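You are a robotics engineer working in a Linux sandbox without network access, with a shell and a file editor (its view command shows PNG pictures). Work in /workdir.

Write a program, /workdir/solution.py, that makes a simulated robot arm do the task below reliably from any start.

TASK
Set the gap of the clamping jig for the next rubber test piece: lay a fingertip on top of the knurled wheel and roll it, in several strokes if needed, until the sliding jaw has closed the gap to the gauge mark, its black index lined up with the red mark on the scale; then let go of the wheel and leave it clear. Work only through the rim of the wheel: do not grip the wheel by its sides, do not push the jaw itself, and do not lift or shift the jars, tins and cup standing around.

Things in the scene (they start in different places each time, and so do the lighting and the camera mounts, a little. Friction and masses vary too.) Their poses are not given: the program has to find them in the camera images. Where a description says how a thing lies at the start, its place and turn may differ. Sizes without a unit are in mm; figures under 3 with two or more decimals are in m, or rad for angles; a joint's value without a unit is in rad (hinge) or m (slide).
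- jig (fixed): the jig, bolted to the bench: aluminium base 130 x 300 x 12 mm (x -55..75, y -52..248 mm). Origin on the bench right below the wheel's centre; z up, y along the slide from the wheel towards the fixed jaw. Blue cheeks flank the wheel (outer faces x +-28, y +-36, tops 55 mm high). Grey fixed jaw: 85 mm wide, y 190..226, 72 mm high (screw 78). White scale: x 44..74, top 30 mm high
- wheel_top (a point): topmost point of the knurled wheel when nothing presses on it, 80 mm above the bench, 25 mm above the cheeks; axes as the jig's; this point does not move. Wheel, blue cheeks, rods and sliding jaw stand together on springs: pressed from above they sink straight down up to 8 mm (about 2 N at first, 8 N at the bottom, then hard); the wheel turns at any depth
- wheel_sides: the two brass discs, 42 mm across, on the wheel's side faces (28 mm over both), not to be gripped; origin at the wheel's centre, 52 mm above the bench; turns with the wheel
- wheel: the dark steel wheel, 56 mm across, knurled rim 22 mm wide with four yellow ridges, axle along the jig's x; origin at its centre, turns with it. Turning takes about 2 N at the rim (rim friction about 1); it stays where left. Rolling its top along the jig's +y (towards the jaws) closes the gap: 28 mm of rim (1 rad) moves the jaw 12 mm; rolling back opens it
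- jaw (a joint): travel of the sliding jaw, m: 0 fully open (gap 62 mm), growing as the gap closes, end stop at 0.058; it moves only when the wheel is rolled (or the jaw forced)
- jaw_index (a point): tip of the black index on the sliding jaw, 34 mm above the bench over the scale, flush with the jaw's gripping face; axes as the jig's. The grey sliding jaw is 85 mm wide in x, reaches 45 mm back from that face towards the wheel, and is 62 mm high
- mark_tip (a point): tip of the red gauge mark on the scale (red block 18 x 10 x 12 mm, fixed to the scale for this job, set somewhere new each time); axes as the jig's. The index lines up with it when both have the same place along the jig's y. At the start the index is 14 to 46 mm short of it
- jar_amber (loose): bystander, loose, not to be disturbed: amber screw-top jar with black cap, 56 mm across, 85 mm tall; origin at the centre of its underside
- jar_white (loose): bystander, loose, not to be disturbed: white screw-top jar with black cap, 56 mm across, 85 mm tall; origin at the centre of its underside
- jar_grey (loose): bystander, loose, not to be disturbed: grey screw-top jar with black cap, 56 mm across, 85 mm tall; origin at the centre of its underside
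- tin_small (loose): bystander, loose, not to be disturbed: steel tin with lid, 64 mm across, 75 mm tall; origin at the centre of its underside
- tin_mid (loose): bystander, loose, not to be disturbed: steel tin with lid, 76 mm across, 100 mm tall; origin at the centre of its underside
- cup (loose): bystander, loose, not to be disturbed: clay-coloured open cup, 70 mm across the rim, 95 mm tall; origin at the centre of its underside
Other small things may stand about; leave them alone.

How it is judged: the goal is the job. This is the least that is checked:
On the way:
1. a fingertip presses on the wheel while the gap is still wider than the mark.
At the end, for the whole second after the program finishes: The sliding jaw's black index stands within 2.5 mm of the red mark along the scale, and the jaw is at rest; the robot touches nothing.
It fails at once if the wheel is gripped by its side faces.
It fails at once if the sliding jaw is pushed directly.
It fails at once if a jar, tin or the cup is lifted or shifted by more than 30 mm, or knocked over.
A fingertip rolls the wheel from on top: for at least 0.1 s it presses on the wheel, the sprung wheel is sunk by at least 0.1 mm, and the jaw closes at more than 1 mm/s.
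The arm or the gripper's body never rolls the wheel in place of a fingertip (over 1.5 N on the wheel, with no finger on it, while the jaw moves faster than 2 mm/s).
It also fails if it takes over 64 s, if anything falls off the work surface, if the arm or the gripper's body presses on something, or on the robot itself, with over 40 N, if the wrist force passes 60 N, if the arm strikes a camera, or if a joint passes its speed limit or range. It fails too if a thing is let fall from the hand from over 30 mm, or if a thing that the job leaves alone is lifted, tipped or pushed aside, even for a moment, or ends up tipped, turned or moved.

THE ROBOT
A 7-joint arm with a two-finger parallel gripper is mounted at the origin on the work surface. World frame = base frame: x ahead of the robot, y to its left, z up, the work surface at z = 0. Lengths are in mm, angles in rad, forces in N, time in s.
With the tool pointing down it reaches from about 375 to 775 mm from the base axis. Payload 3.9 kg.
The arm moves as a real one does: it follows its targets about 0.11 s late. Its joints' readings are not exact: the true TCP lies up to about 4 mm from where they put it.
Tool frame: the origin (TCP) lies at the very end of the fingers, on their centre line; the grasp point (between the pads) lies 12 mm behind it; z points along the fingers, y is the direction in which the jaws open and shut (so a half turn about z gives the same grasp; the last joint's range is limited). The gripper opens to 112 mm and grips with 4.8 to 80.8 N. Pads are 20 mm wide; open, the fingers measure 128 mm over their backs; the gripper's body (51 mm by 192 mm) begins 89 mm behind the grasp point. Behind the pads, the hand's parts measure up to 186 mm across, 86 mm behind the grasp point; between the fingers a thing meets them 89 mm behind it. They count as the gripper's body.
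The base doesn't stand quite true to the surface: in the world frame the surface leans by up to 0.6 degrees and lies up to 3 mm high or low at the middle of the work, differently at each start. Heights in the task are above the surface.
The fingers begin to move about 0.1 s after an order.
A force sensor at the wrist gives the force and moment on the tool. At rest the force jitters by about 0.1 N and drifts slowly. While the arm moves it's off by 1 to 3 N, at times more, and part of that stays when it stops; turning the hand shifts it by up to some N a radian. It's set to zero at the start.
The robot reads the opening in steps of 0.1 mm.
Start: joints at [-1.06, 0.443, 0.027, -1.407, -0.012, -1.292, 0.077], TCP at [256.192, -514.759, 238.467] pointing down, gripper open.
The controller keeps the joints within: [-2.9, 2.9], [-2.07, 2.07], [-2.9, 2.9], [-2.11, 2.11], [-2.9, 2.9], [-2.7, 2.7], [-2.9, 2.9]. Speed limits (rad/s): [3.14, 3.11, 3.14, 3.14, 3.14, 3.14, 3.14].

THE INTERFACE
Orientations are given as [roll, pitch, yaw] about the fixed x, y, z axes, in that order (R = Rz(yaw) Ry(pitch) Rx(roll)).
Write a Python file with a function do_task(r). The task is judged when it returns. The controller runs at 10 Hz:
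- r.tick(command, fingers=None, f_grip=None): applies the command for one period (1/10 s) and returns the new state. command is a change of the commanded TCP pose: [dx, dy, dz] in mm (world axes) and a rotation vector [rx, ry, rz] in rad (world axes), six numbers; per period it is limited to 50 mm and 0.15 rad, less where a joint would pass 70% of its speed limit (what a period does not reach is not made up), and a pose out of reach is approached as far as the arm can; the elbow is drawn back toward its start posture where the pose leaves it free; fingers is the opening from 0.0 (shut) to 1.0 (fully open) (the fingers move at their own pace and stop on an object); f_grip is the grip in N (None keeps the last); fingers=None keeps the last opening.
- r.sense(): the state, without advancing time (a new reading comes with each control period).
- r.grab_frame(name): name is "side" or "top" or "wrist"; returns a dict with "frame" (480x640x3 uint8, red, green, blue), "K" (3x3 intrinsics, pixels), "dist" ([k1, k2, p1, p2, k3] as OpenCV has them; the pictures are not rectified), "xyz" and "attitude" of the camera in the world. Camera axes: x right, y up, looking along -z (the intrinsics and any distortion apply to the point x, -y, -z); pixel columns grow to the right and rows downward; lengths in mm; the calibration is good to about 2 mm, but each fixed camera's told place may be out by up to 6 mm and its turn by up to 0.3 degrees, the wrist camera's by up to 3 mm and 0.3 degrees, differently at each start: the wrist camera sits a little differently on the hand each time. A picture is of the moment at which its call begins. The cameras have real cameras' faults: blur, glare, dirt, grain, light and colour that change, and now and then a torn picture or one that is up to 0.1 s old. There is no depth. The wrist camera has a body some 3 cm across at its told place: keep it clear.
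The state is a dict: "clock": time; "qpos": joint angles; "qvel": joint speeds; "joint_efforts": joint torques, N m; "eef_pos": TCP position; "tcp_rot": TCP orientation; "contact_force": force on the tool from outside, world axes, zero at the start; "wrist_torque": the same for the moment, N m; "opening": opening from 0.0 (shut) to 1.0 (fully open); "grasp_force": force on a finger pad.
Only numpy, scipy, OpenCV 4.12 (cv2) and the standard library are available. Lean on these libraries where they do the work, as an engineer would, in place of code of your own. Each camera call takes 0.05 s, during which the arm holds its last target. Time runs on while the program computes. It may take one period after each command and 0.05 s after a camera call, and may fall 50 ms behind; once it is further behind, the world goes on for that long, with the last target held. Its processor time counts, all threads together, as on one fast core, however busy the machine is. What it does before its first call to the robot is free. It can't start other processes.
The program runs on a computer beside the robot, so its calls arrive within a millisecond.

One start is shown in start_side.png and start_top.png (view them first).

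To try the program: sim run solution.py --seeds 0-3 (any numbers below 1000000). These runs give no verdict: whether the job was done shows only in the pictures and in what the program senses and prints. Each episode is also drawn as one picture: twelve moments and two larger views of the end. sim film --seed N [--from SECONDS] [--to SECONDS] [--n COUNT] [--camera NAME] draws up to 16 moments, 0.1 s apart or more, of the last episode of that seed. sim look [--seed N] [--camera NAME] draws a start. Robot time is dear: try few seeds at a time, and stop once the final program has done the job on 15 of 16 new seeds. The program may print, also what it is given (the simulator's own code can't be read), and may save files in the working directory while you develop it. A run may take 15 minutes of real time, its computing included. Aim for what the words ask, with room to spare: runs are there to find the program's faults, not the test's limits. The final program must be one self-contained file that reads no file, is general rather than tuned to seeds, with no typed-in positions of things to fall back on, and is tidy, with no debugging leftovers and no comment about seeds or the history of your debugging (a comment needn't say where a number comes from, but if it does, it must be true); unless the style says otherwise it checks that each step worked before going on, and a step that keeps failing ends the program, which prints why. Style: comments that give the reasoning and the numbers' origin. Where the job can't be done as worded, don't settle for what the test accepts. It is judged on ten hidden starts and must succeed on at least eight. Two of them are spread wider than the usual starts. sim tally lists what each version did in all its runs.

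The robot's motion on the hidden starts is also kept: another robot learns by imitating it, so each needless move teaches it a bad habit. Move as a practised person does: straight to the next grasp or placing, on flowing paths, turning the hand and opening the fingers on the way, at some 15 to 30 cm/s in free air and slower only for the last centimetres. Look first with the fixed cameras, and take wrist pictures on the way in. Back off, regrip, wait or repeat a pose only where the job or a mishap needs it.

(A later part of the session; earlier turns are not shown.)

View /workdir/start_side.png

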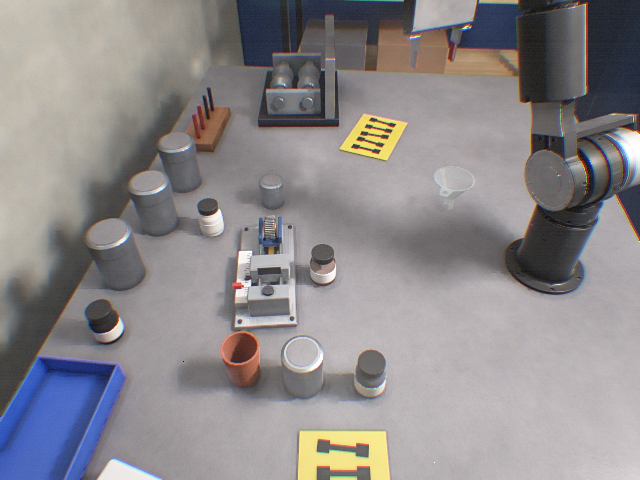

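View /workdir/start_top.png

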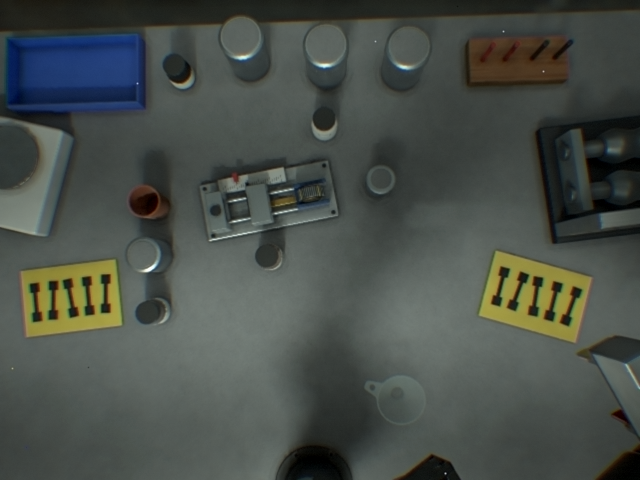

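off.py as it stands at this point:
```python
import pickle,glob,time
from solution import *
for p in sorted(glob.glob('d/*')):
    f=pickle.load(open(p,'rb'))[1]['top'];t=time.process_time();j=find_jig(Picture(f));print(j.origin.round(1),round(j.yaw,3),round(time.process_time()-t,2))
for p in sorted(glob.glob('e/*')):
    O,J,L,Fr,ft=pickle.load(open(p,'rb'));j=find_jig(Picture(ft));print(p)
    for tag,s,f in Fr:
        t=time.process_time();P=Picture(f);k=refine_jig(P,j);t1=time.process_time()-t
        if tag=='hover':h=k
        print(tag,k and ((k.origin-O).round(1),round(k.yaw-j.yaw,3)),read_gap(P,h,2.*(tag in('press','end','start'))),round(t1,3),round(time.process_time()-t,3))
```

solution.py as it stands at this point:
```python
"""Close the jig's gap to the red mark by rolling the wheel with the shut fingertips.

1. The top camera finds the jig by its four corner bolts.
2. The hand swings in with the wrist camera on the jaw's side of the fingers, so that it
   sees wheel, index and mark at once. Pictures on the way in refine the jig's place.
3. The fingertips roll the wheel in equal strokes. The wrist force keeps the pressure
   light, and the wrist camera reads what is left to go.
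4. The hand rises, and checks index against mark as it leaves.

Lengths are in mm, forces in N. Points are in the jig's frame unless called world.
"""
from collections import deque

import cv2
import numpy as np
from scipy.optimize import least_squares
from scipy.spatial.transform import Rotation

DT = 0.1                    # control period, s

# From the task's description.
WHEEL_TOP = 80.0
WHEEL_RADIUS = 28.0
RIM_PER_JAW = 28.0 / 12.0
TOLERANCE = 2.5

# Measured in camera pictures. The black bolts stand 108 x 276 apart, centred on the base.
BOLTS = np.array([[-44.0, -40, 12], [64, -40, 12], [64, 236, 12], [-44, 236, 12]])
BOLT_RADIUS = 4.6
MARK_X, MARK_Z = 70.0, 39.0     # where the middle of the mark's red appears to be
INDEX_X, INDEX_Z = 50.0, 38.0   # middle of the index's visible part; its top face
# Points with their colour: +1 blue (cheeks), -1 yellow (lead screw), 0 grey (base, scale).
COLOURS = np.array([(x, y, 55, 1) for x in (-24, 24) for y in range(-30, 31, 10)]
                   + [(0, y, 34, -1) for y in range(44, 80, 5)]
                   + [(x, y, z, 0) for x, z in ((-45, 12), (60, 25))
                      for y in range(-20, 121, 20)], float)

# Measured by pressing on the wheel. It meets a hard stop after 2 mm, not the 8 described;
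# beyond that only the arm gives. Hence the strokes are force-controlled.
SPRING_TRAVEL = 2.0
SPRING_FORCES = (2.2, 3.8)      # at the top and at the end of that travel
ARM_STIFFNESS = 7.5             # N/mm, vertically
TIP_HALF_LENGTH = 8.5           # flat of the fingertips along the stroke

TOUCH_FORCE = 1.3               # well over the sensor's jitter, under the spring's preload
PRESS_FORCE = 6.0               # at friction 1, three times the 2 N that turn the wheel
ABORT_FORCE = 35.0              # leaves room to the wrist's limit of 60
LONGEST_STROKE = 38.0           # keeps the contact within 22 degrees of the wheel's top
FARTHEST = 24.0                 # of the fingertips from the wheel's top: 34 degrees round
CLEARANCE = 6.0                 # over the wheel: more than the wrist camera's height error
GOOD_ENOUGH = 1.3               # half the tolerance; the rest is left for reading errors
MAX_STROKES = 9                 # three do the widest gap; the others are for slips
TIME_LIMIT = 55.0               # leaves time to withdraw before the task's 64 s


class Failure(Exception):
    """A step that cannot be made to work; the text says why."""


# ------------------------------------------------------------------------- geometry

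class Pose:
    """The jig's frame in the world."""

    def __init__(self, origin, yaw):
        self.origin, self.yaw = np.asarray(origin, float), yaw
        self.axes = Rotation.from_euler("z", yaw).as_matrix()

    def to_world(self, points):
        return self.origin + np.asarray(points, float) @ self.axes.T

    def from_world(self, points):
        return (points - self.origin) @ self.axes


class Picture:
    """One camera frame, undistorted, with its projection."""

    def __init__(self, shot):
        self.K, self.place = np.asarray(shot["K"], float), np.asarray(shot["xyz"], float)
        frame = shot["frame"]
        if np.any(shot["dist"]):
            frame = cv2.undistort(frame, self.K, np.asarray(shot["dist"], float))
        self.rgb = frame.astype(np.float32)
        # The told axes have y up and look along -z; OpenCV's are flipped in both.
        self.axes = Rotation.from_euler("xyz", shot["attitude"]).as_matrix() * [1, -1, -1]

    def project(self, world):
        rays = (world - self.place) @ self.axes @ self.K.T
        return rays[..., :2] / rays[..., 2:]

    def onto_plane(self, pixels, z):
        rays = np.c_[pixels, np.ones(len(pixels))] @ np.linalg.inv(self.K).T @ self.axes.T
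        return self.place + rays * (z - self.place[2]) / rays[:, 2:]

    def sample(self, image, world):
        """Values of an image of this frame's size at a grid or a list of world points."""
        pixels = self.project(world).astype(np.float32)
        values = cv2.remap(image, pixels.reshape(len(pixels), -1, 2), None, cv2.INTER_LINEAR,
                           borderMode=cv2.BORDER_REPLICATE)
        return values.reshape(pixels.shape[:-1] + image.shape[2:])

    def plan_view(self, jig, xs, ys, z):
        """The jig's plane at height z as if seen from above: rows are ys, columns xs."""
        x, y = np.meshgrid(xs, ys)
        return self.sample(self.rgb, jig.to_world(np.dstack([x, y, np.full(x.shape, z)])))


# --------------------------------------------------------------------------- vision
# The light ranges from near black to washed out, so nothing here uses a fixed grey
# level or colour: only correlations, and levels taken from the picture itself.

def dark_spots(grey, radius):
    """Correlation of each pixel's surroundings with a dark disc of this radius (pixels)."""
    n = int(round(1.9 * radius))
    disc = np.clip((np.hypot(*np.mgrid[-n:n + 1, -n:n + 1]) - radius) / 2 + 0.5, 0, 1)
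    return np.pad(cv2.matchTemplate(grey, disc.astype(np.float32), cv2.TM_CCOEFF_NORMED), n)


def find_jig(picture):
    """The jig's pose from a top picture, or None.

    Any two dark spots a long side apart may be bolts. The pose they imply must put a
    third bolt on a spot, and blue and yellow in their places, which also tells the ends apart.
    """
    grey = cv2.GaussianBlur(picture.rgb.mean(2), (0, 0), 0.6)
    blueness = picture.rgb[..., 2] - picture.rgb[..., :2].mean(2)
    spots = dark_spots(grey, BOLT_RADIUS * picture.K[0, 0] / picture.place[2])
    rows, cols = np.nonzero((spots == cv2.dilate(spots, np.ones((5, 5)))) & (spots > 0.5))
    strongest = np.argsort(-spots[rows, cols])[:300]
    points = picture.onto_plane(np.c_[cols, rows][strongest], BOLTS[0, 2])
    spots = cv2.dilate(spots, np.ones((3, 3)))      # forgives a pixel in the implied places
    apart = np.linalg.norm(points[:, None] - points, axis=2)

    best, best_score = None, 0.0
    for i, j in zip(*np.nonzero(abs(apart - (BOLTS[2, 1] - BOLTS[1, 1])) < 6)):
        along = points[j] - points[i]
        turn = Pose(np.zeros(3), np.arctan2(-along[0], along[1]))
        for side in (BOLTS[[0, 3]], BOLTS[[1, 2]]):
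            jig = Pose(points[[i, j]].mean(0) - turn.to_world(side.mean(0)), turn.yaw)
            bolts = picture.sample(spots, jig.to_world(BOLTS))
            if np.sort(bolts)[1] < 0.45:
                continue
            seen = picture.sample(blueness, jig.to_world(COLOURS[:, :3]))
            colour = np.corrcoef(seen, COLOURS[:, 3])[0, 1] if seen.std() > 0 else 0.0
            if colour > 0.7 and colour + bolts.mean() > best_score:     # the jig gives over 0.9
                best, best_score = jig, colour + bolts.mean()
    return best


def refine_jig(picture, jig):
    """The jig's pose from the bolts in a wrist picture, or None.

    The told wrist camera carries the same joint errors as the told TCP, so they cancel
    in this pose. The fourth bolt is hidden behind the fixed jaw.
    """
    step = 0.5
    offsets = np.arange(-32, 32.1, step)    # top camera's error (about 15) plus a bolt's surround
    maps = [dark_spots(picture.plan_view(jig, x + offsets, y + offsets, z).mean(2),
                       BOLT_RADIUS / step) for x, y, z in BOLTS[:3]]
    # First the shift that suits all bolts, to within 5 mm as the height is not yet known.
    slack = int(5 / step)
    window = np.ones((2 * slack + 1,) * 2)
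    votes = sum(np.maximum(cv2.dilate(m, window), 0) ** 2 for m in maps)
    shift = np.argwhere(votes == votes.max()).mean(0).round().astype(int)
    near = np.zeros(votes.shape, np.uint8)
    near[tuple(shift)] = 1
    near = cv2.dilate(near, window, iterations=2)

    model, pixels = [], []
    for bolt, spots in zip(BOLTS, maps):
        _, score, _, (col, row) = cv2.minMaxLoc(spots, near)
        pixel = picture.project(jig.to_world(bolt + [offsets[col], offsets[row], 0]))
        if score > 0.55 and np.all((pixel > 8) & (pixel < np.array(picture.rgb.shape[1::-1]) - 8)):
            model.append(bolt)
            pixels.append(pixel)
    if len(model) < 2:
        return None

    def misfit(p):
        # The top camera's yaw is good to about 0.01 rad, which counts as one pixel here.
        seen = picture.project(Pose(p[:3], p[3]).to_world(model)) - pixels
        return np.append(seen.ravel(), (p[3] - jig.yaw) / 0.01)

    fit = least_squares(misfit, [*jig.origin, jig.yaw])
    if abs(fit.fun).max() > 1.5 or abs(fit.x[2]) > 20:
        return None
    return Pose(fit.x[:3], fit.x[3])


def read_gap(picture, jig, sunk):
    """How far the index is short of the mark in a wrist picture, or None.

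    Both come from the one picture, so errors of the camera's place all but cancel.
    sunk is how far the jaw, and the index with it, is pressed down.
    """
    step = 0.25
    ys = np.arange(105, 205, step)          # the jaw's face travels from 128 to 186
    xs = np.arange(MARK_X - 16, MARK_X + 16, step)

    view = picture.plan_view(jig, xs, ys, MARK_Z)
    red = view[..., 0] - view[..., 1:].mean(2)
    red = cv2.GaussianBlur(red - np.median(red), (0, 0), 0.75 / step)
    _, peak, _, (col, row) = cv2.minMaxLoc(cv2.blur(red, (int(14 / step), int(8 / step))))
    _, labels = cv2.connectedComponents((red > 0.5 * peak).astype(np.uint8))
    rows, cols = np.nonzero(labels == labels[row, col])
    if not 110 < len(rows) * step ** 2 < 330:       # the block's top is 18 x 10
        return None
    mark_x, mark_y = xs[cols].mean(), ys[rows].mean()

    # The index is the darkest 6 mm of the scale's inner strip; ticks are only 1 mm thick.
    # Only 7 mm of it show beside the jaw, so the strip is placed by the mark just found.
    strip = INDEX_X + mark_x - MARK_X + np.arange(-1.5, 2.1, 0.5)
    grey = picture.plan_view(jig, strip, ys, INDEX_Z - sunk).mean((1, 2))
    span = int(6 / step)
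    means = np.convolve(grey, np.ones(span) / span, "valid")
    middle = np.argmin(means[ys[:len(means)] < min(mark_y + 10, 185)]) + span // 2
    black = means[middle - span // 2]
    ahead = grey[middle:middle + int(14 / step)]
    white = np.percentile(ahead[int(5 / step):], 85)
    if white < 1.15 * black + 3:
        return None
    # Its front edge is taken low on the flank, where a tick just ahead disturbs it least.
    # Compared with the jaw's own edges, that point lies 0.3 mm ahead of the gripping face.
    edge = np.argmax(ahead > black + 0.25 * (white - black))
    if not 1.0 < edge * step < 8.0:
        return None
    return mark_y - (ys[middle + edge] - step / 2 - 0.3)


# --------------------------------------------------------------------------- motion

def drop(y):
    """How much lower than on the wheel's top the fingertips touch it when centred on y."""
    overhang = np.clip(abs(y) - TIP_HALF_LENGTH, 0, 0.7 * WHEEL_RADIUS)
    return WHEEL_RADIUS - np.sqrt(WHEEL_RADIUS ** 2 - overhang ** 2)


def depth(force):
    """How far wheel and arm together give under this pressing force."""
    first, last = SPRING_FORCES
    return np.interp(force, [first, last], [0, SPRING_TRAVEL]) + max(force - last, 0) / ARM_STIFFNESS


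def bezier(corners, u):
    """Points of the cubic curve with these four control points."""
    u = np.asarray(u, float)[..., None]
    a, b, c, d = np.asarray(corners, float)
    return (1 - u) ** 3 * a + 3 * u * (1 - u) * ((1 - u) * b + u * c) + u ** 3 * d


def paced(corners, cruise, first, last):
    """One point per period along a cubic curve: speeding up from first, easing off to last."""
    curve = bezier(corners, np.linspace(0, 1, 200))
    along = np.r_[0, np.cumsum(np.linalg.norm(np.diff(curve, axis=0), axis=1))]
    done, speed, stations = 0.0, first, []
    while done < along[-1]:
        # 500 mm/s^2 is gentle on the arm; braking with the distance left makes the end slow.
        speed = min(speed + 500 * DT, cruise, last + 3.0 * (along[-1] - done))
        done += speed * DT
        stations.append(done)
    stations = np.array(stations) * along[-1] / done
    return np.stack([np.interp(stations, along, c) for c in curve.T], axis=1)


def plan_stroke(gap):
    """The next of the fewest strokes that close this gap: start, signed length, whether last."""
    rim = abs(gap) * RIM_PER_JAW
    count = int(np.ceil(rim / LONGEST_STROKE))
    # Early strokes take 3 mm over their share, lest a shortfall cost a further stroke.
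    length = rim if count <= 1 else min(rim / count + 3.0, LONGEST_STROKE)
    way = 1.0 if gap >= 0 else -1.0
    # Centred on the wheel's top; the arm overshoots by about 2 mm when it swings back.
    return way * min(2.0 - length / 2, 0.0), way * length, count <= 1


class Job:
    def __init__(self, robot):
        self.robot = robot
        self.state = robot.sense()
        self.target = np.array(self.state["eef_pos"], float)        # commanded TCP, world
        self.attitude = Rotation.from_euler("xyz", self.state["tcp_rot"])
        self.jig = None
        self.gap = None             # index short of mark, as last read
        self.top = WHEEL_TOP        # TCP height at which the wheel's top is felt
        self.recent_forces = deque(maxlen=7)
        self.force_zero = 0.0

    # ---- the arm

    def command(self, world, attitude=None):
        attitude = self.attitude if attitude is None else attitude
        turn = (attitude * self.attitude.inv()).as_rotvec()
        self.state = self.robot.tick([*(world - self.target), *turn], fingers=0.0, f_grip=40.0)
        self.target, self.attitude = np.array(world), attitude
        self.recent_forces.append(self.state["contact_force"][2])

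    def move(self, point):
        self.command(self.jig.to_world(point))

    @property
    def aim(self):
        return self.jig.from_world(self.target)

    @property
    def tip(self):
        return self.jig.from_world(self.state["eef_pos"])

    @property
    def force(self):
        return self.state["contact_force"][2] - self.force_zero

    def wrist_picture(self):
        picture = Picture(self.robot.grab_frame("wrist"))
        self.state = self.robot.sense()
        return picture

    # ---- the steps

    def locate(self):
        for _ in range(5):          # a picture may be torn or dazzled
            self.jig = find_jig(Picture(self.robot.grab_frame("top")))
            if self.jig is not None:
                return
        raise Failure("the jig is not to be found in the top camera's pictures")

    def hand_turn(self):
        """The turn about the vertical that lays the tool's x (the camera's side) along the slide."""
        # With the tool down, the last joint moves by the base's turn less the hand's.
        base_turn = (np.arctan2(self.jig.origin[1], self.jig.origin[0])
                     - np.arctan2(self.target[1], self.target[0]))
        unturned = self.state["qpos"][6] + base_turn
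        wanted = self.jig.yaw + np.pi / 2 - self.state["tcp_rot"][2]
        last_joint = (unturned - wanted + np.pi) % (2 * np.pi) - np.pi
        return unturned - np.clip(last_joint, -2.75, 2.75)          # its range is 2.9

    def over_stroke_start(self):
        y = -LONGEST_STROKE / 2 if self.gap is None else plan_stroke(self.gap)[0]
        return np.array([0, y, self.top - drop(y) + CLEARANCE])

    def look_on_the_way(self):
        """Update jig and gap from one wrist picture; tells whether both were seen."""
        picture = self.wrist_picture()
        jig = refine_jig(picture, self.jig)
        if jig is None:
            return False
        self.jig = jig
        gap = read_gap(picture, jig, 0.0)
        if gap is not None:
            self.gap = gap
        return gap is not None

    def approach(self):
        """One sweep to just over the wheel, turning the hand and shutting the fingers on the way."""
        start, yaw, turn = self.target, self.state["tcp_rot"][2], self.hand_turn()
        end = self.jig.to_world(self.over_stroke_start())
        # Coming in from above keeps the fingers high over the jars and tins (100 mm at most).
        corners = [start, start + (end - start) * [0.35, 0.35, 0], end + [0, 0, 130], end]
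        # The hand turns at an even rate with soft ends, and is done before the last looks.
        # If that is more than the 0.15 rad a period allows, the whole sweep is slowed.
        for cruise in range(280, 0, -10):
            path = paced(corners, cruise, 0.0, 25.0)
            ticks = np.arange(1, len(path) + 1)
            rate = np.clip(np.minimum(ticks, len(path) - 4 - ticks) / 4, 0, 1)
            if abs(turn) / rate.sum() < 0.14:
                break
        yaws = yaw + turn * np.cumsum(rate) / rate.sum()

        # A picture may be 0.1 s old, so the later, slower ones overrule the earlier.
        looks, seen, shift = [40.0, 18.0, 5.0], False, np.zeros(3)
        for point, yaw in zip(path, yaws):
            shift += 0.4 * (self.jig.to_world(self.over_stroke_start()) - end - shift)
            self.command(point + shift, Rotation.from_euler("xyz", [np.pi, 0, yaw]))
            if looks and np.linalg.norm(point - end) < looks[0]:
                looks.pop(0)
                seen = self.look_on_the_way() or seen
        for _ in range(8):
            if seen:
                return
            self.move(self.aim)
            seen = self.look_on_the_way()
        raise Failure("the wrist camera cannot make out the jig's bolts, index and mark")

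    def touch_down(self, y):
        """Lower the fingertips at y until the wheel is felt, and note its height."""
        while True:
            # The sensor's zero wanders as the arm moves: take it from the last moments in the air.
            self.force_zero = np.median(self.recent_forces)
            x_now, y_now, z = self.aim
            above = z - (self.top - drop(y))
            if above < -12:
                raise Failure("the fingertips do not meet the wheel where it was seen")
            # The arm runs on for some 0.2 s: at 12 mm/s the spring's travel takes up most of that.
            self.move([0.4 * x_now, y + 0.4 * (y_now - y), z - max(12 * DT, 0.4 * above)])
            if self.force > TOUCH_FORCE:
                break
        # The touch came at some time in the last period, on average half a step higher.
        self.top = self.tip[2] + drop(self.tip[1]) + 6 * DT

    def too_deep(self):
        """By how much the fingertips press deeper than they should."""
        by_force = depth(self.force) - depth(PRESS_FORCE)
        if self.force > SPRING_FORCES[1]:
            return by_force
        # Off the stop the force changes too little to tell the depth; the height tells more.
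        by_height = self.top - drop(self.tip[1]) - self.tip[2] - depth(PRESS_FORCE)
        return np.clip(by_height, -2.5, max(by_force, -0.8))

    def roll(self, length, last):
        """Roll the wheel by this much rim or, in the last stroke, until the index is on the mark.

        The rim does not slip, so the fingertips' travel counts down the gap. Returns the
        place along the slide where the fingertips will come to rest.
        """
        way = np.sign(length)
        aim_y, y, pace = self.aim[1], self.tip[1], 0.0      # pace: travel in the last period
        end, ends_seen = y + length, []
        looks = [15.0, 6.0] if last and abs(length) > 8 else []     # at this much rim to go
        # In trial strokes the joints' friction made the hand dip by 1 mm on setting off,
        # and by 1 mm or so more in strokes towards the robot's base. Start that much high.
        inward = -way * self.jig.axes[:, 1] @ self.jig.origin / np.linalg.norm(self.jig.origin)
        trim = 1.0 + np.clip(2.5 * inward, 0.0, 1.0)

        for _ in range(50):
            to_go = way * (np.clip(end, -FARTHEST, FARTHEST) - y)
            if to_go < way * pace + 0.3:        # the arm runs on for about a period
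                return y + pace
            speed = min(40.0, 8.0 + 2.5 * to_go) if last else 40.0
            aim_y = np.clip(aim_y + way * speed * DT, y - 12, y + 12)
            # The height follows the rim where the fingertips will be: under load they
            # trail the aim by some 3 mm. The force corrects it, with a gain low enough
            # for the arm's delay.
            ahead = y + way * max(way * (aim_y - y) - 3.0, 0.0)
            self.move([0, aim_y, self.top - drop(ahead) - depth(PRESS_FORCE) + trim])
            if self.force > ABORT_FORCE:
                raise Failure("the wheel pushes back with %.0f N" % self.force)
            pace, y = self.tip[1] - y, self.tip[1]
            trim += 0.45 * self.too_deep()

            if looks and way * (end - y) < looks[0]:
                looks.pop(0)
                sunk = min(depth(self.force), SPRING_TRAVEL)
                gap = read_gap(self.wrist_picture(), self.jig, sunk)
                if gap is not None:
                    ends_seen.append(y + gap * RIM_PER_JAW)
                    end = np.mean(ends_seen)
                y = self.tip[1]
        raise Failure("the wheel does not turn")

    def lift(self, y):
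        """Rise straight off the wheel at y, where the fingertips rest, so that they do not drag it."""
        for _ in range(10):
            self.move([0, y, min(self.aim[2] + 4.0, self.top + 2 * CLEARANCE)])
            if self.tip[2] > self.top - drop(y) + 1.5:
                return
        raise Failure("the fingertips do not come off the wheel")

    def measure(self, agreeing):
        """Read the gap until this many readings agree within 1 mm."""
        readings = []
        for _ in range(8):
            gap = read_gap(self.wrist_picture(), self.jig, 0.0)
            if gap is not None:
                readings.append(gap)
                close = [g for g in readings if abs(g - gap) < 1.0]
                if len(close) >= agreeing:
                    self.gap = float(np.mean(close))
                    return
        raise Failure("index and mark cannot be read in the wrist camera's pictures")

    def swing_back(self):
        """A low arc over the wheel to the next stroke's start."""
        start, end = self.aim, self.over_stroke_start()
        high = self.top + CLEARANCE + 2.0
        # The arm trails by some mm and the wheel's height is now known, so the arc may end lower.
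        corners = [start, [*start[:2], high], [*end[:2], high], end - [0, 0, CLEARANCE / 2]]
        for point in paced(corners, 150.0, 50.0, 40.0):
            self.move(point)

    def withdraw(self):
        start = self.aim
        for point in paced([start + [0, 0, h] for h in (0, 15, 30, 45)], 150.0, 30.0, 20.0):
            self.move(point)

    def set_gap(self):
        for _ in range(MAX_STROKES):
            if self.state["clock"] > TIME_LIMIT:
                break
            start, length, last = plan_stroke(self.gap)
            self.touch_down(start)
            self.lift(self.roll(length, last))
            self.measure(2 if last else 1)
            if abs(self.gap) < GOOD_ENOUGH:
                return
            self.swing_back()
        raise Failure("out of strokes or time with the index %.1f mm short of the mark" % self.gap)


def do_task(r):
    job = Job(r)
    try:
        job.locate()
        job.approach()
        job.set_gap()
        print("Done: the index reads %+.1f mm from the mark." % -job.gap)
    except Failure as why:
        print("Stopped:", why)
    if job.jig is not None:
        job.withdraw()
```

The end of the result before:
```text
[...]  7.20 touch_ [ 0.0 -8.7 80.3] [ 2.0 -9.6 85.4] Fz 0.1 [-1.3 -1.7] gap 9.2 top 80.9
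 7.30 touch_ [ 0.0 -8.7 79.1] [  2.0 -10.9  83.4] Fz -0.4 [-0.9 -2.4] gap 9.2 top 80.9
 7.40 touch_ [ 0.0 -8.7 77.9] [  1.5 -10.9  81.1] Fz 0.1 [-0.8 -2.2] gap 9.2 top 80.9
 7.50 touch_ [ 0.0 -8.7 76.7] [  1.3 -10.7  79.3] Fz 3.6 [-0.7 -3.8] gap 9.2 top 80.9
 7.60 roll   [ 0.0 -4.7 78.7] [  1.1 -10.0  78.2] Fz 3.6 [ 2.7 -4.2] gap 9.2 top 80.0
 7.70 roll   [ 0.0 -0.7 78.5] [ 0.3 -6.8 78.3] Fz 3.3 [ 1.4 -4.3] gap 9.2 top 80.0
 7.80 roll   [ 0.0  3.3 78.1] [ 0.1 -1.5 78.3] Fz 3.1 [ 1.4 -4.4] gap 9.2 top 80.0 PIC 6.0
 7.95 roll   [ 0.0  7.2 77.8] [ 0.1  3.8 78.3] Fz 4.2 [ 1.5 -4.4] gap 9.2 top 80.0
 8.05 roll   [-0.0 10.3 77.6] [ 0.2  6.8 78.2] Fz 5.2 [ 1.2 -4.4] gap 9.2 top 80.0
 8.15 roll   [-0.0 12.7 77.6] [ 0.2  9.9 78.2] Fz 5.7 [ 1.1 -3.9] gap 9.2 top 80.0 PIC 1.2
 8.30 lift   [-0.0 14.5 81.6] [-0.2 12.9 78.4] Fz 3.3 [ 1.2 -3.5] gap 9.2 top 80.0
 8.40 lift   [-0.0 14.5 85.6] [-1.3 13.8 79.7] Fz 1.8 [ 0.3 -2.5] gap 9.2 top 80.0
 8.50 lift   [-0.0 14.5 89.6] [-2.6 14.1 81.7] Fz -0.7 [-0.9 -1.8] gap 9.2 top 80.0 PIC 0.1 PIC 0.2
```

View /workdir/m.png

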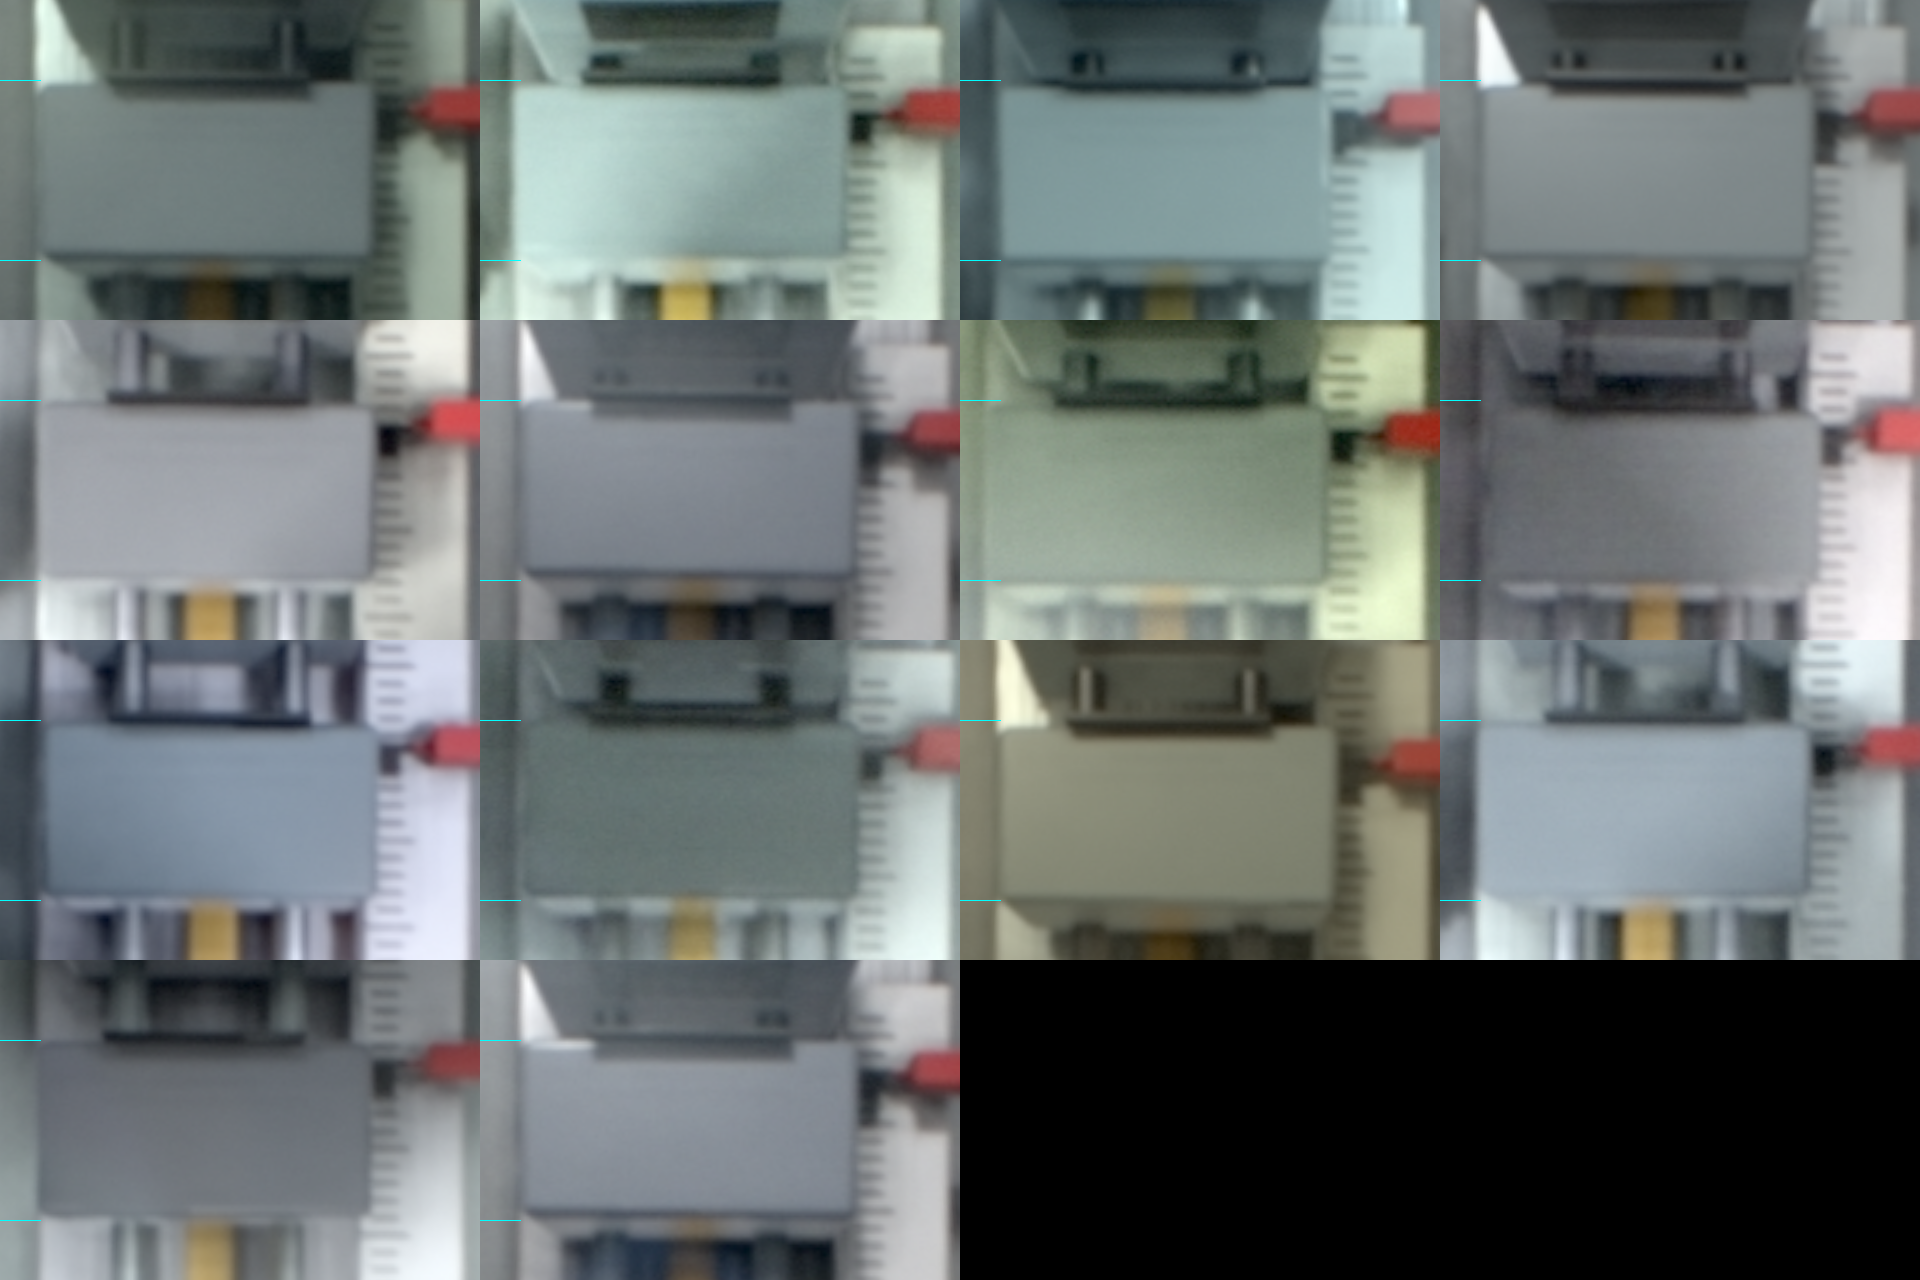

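```bash
cd /workdir; cat > edges.py <<'E'
import sys,pickle,glob,numpy as np
from solution import *
from scipy.ndimage import gaussian_filter1d as gf
np.set_printoptions(suppress=True,precision=1,floatmode='fixed',linewidth=200)
step=.25;ys=np.arange(105,205,step)
def mark(picture,jig):
    xs = np.arange(MARK_X - 16, MARK_X + 16, step)
    view = picture.plan_view(jig, xs, ys, MARK_Z)
    red = view[..., 0] - view[..., 1:].mean(2)
    red = cv2.GaussianBlur(red - np.median(red), (0, 0), 0.75 / step)
    _, peak, _, (col, row) = cv2.minMaxLoc(cv2.blur(red, (int(14 / step), int(8 / step))))
    _, labels = cv2.connectedComponents((red > 0.5 * peak).astype(np.uint8))
    rows, cols = np.nonzero(labels == labels[row, col]);return xs[cols].mean(), ys[rows].mean()
def slope(P,J,xs,dy,z):
    g=np.log(P.plan_view(J,xs,ys+dy,z).mean(2)+8)
    return gf(gf(g,2,axis=1),.7/step,axis=0,order=1)/step
def prof(P,J,sunk):
    mx,my=mark(P,J);dx=mx-MARK_X
    i=slope(P,J,dx+np.arange(48.5,52.1,.5),0,38-sunk).mean(1)
    f=np.abs(slope(P,J,dx+np.r_[-39:-28.,29:40.],-1.7,62-sunk)).mean(1)
    r=np.abs(slope(P,J,dx+np.arange(-38,39.),-44.5,62-sunk)).mean(1)
    return mx,my,i,f,r
def frames():
  for p in sorted(glob.glob('runs/*')):
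    O,a,L,F,T=pickle.load(open(p,'rb'));J=Pose(O,a)
    yield p,J,[(L[k-1][0],2.*(L[k-1][0]=='roll'),Picture(f)) for n,k,s,f in F if n=='wrist']+[('over',0,Picture(f)) for f in T[:1]]
if __name__=='__main__':
  A=[]
  for p,J,Fs in frames():
    R=[]
    for n,sunk,P in Fs:
        mx,my,i,f,r=prof(P,J,sunk);old=read_gap(P,J,sunk)
        if old is None: print('none',p,n);continue
        w=abs(ys-(my-old))<3.2
        e=[my-ys[w][q[w].argmax()]-old for q in(i,f,r)]
        R.append(e+[mx]+[10*q[w].max() for q in (i,f,r)])
        if n=='over': ov=np.array(R.pop()[:3])+old
        else: last=np.array(e)+old
    R=np.array(R);print(p[5:-4].ljust(12),np.median(R,0),R[:,:3].std(0),'last',last,'over',ov);A.append(np.r_[np.median(R,0)[:3],last-ov])
  print(np.mean(A,0),np.std(A,0))
E
python3 edges.py
```

```text
a_437_-28    [-0.4 -0.9 -0.2 70.7  2.1  1.2  1.1] [0.1 0.5 1.7] last [-0.5 -0.2 -0.5] over [ 0.4 -0.9  0.1]
a_542_-88    [-0.4 -1.7 -0.7 71.3  2.2  1.4  1.2] [0.9 0.3 2.0] last [-2.8 -0.5 -0.8] over [-0.5 -2.5 -0.0]
a_570_-72    [-0.3 -0.4  0.7 69.7  2.6  0.9  0.5] [0.4 0.5 1.2] last [0.6 0.6 1.1] over [-1.1 -0.1  0.4]
b_437_-28    [-0.4 -0.9  0.1 70.6  2.3  1.0  1.2] [0.1 0.6 1.6] last [-0.5 -0.0 -0.3] over [ 0.1 -0.7  0.6]
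b_564_-136   [-0.4 -1.7 -0.7 71.3  2.6  1.9  1.4] [0.1 0.6 2.2] last [ 0.6  0.6 -0.2] over [ 1.6 -0.7  1.1]
b_614_-113   [-0.1  0.3  3.1 72.0  2.3  0.7  0.5] [0.3 0.4 0.9] last [1.5 2.0 4.7] over [1.7 1.7 0.9]
b_637_-260   [-0.4 -1.4 -1.2 72.5  1.6  0.9  1.0] [0.5 0.8 2.3] last [ 0.4 -0.3 -0.8] over [-0.2 -0.7  0.0]
c_482_-28    [-0.3  0.4  2.2 71.0  1.6  0.4  0.6] [0.5 0.8 0.5] last [-0.4  0.1  1.8] over [-0.5 -2.0  0.8]
c_483_-70    [-0.4  0.8  1.6 73.2  1.8  0.8  0.7] [0.7 0.5 1.0] last [-1.6  0.6  0.4] over [-3.9  0.8  0.6]
c_506_-166   [-0.4  0.6  2.9 72.1  2.2  0.7  0.7] [0.5 0.6 2.0] last [-0.2  0.1  2.8] over [-1.0 -1.2 -0.5]
c_507_-17    [-0.4 -0.7  0.3 72.7  1.4  0.6  0.9] [0.4 1.0 0.6] last [-0.5 -0.5  0.2] over [-5.4 -0.4 -0.2]
c_527_-155   [-0.8 -0.8 -0.7 72.2  1.8  2.1  1.1] [1.0 1.2 1.4] last [-3.7 -1.2 -0.7] over [-0.9 -3.4 -0.2]
c_567_-218   [-0.2 -0.9  3.1 70.6  2.8  1.1  0.8] [0.2 0.5 1.5] last [-0.3 -1.8  3.0] over [-0.8 -0.6 -1.6]
c_576_-100   [-0.4 -1.2  1.1 70.8  1.9  0.4  0.5] [0.1 0.5 0.8] last [-0.5 -1.7 -0.2] over [-2.0 -0.0 -0.3]
c_637_-260   [-0.4 -1.7 -1.2 72.5  1.6  0.9  1.0] [0.9 1.0 2.4] last [ 0.0 -1.2 -1.7] over [-1.7 -1.4 -0.7]
[-0.4 -0.7  0.7  0.4  0.6  0.5] [0.2 0.8 1.5 1.8 1.1 1.8]
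```

```bash
cd /workdir; cat > e2.py <<'E'
from edges import *
from scipy.signal import find_peaks
def first(q,c,sgn,frac):
    w=np.nonzero(abs(ys-c)<4.5)[0][::sgn];k,_=find_peaks(q[w],height=frac*q[w].max())
    return ys[w[k[0]]] if len(k) else np.nan
A=[];B=[];rows=[]
for p,J,Fs in frames():
    R=[]
    for n,sunk,P in Fs:
        mx,my,i,f,r=prof(P,J,sunk);old=read_gap(P,J,sunk);c=my-old
        e=np.array([old,my-first(i,c,1,.5),my-first(f,c,1,.35),my-first(r,c,-1,.3)])
        if n=='over': ov=e
        else: R.append(e-np.nanmedian(e[1:]));last=e;pl=(c,i,f,r)
    R=np.array(R);print(p[5:-4].ljust(12),np.nanmedian(R,0),np.nanstd(R,0),'last',last,'over',ov);A+=list(R);B.append([np.nanmedian(last[1:]),np.nanmedian(ov[1:])])
    im=np.full((200,400,3),255,np.uint8);c=pl[0];w=abs(ys-c)<10
    for q,col in zip(pl[1:],((0,0,0),(0,0,255),(255,0,0))): cv2.polylines(im,[np.c_[(ys[w]-c+10)*20,150-q[w]*500].astype(np.int32)],0,col)
    cv2.line(im,(200,0),(200,200),(0,200,0));cv2.putText(im,p[5:-4],(5,15),0,.5,(0,0,0));rows.append(im)
print(np.nanmean(A,0),np.nanstd(A,0));B=np.array(B);print(B.T,(B[:,0]-B[:,1]).mean(),(B[:,0]-B[:,1]).std())
rows.append(rows[0]*0);cv2.imwrite('m.png',np.vstack([np.hstack(rows[k:k+4]) for k in range(0,16,4)]))
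E
python3 e2.py
```

View /workdir/m.png

```text
a_437_-28    [0.7 0.2 0.0 0.0] [0.4 0.4 0.3 0.3] last [-0.1 -0.5 -0.2 -0.5] over [ 0.5  0.4 -0.9  0.1]
a_542_-88    [ 1.7  1.2  0.0 -0.2] [0.3 0.2 0.0 0.2] last [ 0.4  0.7 -0.5 -0.8] over [ 0.2 -0.5 -2.5 -0.0]
a_570_-72    [0.2 0.0 0.0 0.0] [0.4 0.5 0.5 1.1] last [1.0 0.6 0.6 1.1] over [-0.6 -1.1 -0.1  0.4]
b_437_-28    [0.9 0.5 0.0 0.0] [0.5 0.5 0.1 0.5] last [-0.1 -0.5 -0.0 -0.3] over [ 0.8  0.1 -0.7  0.6]
b_564_-136   [ 0.7  0.2  0.0 -0.5] [0.6 0.6 0.4 0.3] last [ 1.0  0.6  0.6 -0.2] over [ 1.8  1.6 -0.7  1.1]
b_614_-113   [-0.3 -0.4  0.0  0.4] [0.3 0.6 0.1 0.2] last [1.6 1.5 2.0 2.2] over [0.9 1.7 1.7 0.9]
b_637_-260   [ 0.7  0.8  0.0 -0.5] [0.6 0.7 0.5 0.7] last [ 1.1  0.4 -0.3 -0.8] over [ 0.5 -0.2  2.3  0.0]
c_482_-28    [-0.3 -0.2  0.0  0.6] [0.9 1.0 0.4 0.9] last [-0.3 -0.4  0.1  1.8] over [-0.3 -0.5  0.3  0.8]
c_483_-70    [-0.8 -0.2  0.2  0.0] [0.6 0.9 0.3 0.2] last [-1.2 -1.6  0.6  0.4] over [-2.3 -3.9  0.8  0.6]
c_506_-166   [ 0.2  0.0  0.8 -0.6] [0.2 0.1 0.6 0.8] last [-0.3 -0.2  0.1 -0.2] over [-0.8 -1.0 -1.2 -0.5]
c_507_-17    [ 0.2 -0.2  0.8  0.0] [0.8 1.0 0.6 0.4] last [ 0.2 -0.5 -0.5  0.2] over [-3.0 -5.4 -0.4 -0.2]
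c_527_-155   [ 0.7  0.4 -0.2  0.0] [1.1 1.3 0.3 0.4] last [-1.1  0.3 -1.2 -0.7] over [-0.3 -0.9 -3.4 -0.2]
c_567_-218   [ 0.3  0.1  0.0 -0.1] [0.1 0.2 0.3 1.9] last [-0.1 -0.3 -0.3 -0.5] over [-0.6 -0.8 -0.6 -1.6]
c_576_-100   [0.4 0.0 0.2 0.0] [0.6 0.6 0.9 1.4] last [-0.0 -0.5  0.8 -3.7] over [-1.4 -2.0 -0.0 -0.3]
c_637_-260   [ 1.2  0.8  0.0 -0.8] [0.6 0.6 0.6 0.6] last [ 0.5  0.0  0.8 -1.7] over [-0.5 -1.7  1.8 -0.7]
[ 0.4  0.0  0.2 -0.2] [0.9 0.9 0.5 0.9]
[[-0.5 -0.5  0.6 -0.3  0.6  2.0 -0.3  0.1  0.4 -0.2 -0.5 -0.7 -0.3 -0.5  0.0]
 [ 0.1 -0.5 -0.1  0.1  1.1  1.7  0.0  0.3  0.6 -1.0 -0.4 -0.9 -0.8 -0.3 -0.7]] 0.03429423985568481 0.44084671067605874
```

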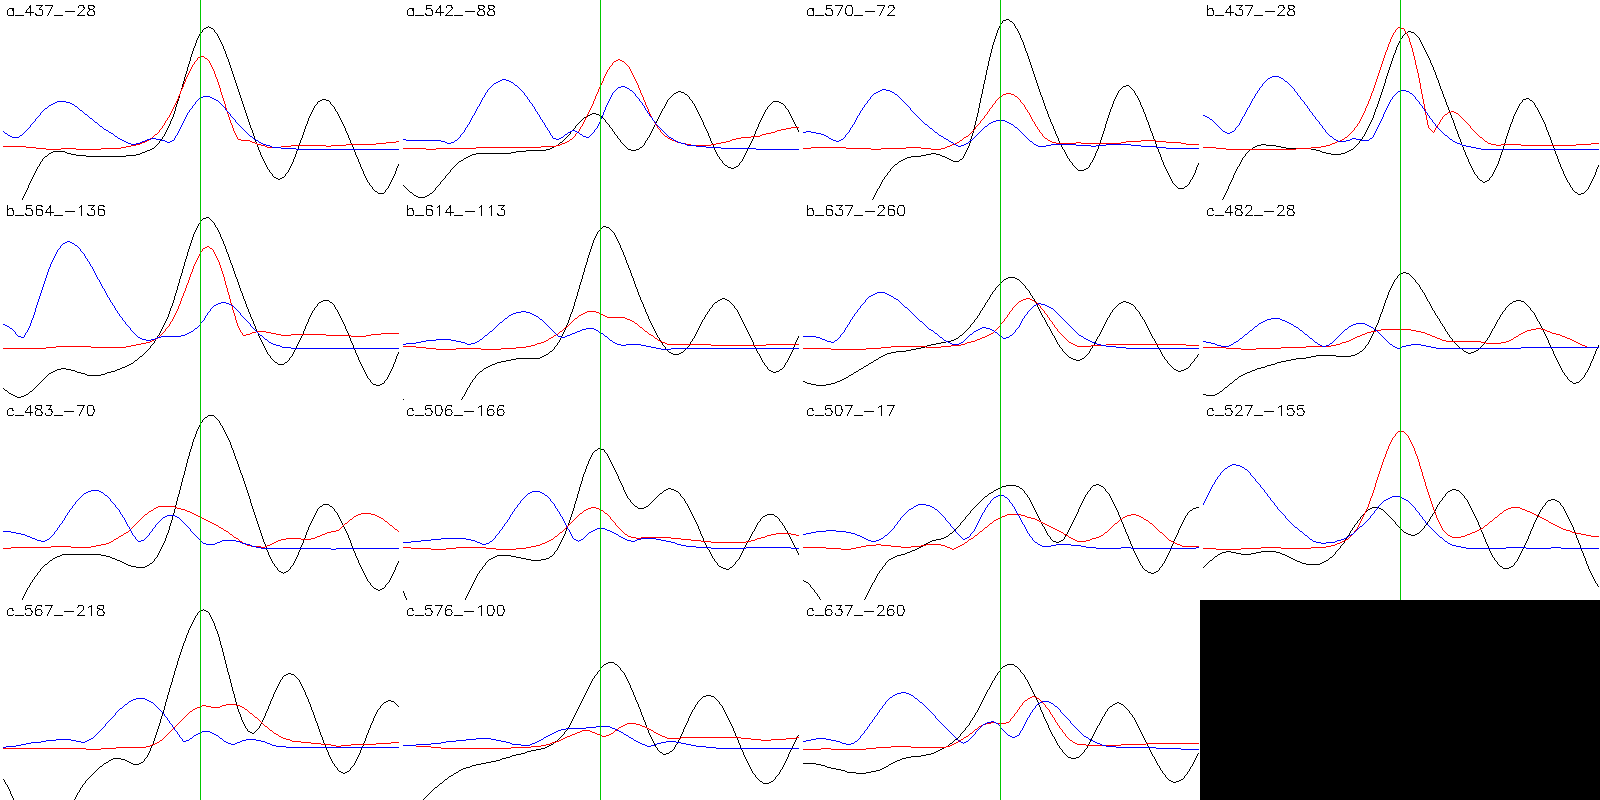

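```bash
cd /workdir; cp solution.py old_solution.py; python3 - <<'E'
s=open('solution.py').read()
a=s.index('def read_gap');b=s.index('# --------------------------------------------------------------------------- motion')
s=s[:a]+'''def find_mark(picture, jig):
    """The red mark's (x, y) in a wrist picture, or None."""
    xs = np.arange(MARK_X - 16, MARK_X + 16, FINE)
    view = picture.plan_view(jig, xs, SCALE_YS, MARK_Z)
    red = view[..., 0] - view[..., 1:].mean(2)
    red = cv2.GaussianBlur(red - np.median(red), (0, 0), 0.75 / FINE)
    _, peak, _, (col, row) = cv2.minMaxLoc(cv2.blur(red, (int(14 / FINE), int(8 / FINE))))
    _, labels = cv2.connectedComponents((red > 0.5 * peak).astype(np.uint8))
    rows, cols = np.nonzero(labels == labels[row, col])
    if not 110 < len(rows) * FINE ** 2 < 330:       # the block's top is 18 x 10
        return None
    return xs[cols].mean(), SCALE_YS[rows].mean()


def read_gap(picture, jig, sunk):
    """How far the index is short of the mark in a wrist picture, or None.

    Both come from the one picture, so errors of the camera's place all but cancel.
    sunk is how far the jaw, and the index with it, is pressed down. A tick or a shadow
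    can merge with the index, so the two long edges of the jaw's top have a vote too.
    """
    mark = find_mark(picture, jig)
    if mark is None:
        return None

    def shades(xs, behind, z):
        """Log brightness this far behind each possible place of the jaw's face."""
        # Only 7 mm of the index show beside the jaw, so x is set by the mark just found.
        view = picture.plan_view(jig, xs + mark[0] - MARK_X, SCALE_YS - behind, z - sunk)
        return gaussian_filter1d(np.log(view.mean(2) + 8), 2, axis=1)

    def slopes(shade):
        return gaussian_filter1d(shade, 0.7 / FINE, axis=0, order=1)

    index = shades(INDEX_X + np.arange(-1.5, 2.1, 0.5), 0.0, INDEX_Z).mean(1)
    corners = np.r_[-39:-28.0, 29:40.0]             # clear of the jaw's pad and its shadow
    front = abs(slopes(shades(corners, JAW_EDGES[0], JAW_Z))).mean(1)
    rear = abs(slopes(shades(np.arange(-38, 39.0), JAW_EDGES[1], JAW_Z))).mean(1)

    # Roughly, the face is where the index's strip is dark for 6 mm behind it (ticks are
    # 1 mm thick) and the jaw's top is plain for 36 mm ahead of its rear edge.
    dark = np.interp(SCALE_YS - 4.5, SCALE_YS, uniform_filter1d(index, int(6 / FINE)))
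    busy = np.interp(SCALE_YS + 20.5, SCALE_YS, uniform_filter1d(rear, int(36 / FINE)))
    possible = (SCALE_YS > 115) & (SCALE_YS < 195)
    rough = SCALE_YS[possible][np.argmin((dark + 0.3 * np.log(busy + 1e-5))[possible])]

    # Going outwards from the jaw, the first clear edge is its own; later ones lie beyond it.
    votes = []
    for slope, outwards, share in ((slopes(index), 1, 0.5), (front, 1, 0.35), (rear, -1, 0.3)):
        near = np.flatnonzero(abs(SCALE_YS - rough) < 4.5)[::outwards]
        peaks, _ = find_peaks(slope[near], height=share * slope[near].max())
        votes.extend(SCALE_YS[near[peaks[:1]]])
    if len(votes) < 2 or np.diff(np.sort(votes)).min() > 1.5:
        return None
    return mark[1] - np.median(votes)


'''+s[b:]
s=s.replace('''# Points with their colour''','''JAW_Z = 62.0
JAW_EDGES = (1.7, 44.5)         # front and rear edge of the jaw's top, behind the index
# Points with their colour''')
s=s.replace('''# Measured by pressing''','''FINE = 0.25                             # sampling step along the scale, about a quarter pixel
SCALE_YS = np.arange(105, 235, FINE)    # the jaw's face travels from 128 to 186

# Measured by pressing''')
s=s.replace("from scipy.optimize import least_squares\n","from scipy.ndimage import gaussian_filter1d, uniform_filter1d\nfrom scipy.optimize import least_squares\nfrom scipy.signal import find_peaks\n")
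s=s.replace("# The top camera's yaw is good","# The yaw known so far is good").replace("abs(fit.x[2]) > 20:","abs(fit.x[2]) > 14:     # bench and joints explain less")
s=s.replace('''        self.jig = jig
        gap = read_gap(picture, jig, 0.0)
''','''        gap = read_gap(picture, jig, 0.0)
        # On the way down an old picture makes the jig seem too low, so keep its greatest height.
        self.heights_seen.append(jig.origin[2])
        self.jig = Pose([*jig.origin[:2], max(self.heights_seen)], jig.yaw)
''').replace('''        self.gap = None ''','''        self.heights_seen = []
        self.gap = None ''')
s=s.replace('''        # In trial strokes the joints' friction made the hand dip by 1 mm on setting off,
        # and by 1 mm or so more in strokes towards the robot's base. Start that much high.
''','''        # In trial strokes the hand dipped on setting off, most of all (1 to 2 mm) when it
        # moved towards the robot's base. Starting a little high softens that.
''').replace("trim = 1.0 + np.clip(2.5 * inward, 0.0, 1.0)","trim = 0.4 + np.clip(2.5 * inward, 0.0, 1.2)").replace("max(by_force, -0.8))","max(by_force, -1.2))")
s=s.replace('''                if gap is not None:
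                    ends_seen''','''                if gap is not None and abs(y + gap * RIM_PER_JAW - end) < 12:   # else misread
                    ends_seen''')
a=s.index('    def measure(self');b=s.index('    def swing_back')
s=s[:a]+'''    def measure(self, expected):
        """Read the gap. It takes two readings that agree, or one that is mid-job and as expected."""
        readings = []
        for _ in range(10):
            gap = read_gap(self.wrist_picture(), self.jig, 0.0)
            if gap is None:
                continue
            readings.append(gap)
            close = [g for g in readings if abs(g - gap) < 1.0]
            if len(close) >= 2 or (abs(gap - expected) < 3.0 and abs(gap) > TOLERANCE):
                self.gap = np.mean(close)
                return
        raise Failure("index and mark cannot be read in the wrist camera's pictures")

'''+s[b:]
s=s.replace("self.measure(2 if last else 1)","self.measure(self.gap - length / RIM_PER_JAW)")
open('solution.py','w').write(s)
E
cat > off.py <<'E'
import pickle,glob,time,sys
from solution import *
np.set_printoptions(suppress=True,precision=1,floatmode='fixed',linewidth=220)
N=0;nn=0
for p in sorted(glob.glob('runs/%s*'%(sys.argv[1] if sys.argv[1:] else ''))):
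    O,a,L,F,T=pickle.load(open(p,'rb'));J=Pose(O,a);t=time.process_time()
    g=[read_gap(Picture(f),J,2.*(L[k-1][0]=='roll')) for n,k,s,f in F if n=='wrist'];t=(time.process_time()-t)/len(g)
    o=[read_gap(Picture(f),J,0) for f in T];N+=len(g);nn+=g.count(None)
    top=find_jig(Picture(F[0][3]))
    z=[refine_jig(Picture(f),top) for n,k,s,f in F if n=='wrist' and L[k-1][0]=='approach']
    print(p[5:-4].ljust(12),np.array(g,float),'over',np.array(o,float),'z',np.array([q and q.origin[2] for q in z],float),round(t,3))
print(nn,N)
E
python3 off.py
```

```text
a_437_-28    [43.5 43.2 43.0 31.3 17.6  9.2  4.2  2.5 -0.5 -0.5] over [0.1 0.0 0.3 0.3] z [1.5 1.4 1.3] 0.009
a_542_-88    [35.7 35.1 35.5 25.4 15.0  3.7  1.0 -0.4 -0.5] over [-0.5 -0.3 -0.3 -0.3] z [-0.2 -1.6  0.0] 0.007
a_570_-72    [40.4 41.0 41.0 29.7 17.0 10.8  5.1  3.1  0.7  0.6] over [-0.1  0.5  0.5  0.2] z [-4.5 -2.7 -3.8] 0.008
b_437_-28    [43.7 43.0 43.0 28.8 12.6  3.6  1.7 -0.2 -0.3] over [0.1 0.5 0.3 0.3] z [1.5 1.4 2.5] 0.007
b_564_-136   [39.3 38.5 38.5 25.2 10.3  5.1  2.1  0.5  0.6] over [1.1 1.1 1.1 1.1] z [ 0.0 -1.3  0.0] 0.009
b_614_-113   [28.8 28.5 28.7 14.0  7.1  2.2  2.2  2.0] over [1.7 1.4 1.4 1.4] z [-3.0 -2.7 -1.3] 0.008
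b_637_-260   [43.3 43.2 43.1 37.0 30.6 24.7 13.6  3.9  3.2  4.1  4.0  3.7  1.1 -0.3 -0.3] over [0.0 0.5 0.1 0.6] z [-0.0 -1.3 -1.3] 0.008
c_482_-28    [25.3 26.8 27.0 12.7  5.6  3.3 -0.7  0.0] over [ 0.3 -0.5  0.4 -0.3] z [-4.5 -4.0 -1.2] 0.008
c_483_-70    [25.6 25.1 25.6 11.4  6.6  1.7  0.8  0.2  0.4] over [0.6 0.3 0.1 0.4] z [-0.0  0.0  0.0] 0.008
c_506_-166   [27.2 26.7 26.7 13.4  6.4  1.3 -0.3 -0.2] over [-1.0 -0.5 -0.7 -0.6] z [-3.0 -2.7 -2.5] 0.007
c_507_-17    [34.0 33.5 33.6 21.8  9.5  6.0  0.3 -0.3 -0.5] over [-0.4 -0.1 -0.2 -0.2] z [-1.4 -2.7 -1.2] 0.008
c_527_-155   [27.5 27.5 27.4 16.1  5.7  4.1  0.3 -1.7 -1.7 -1.4 -0.8 -0.7] over [-0.9 -0.9 -0.9 -1.0] z [1.5 1.3 1.3] 0.007
c_567_-218   [17.8 17.9 18.1  8.7  5.4  1.0 -0.6 -0.3] over [-0.8 -0.8 -0.7 -0.8] z [4.3 2.7 2.5] 0.008
c_576_-100   [16.0 16.6 16.5  7.2  1.6 -0.8 -0.5] over [-0.3  nan  nan  nan] z [2.9 4.0 3.8] 0.008
c_637_-260   [43.3 42.9 41.8 27.7 11.5  4.2  1.5 -1.1  0.0] over [-0.7 -1.7 -1.7 -2.0] z [-0.0 -1.3 -1.3] 0.007
0 140
```

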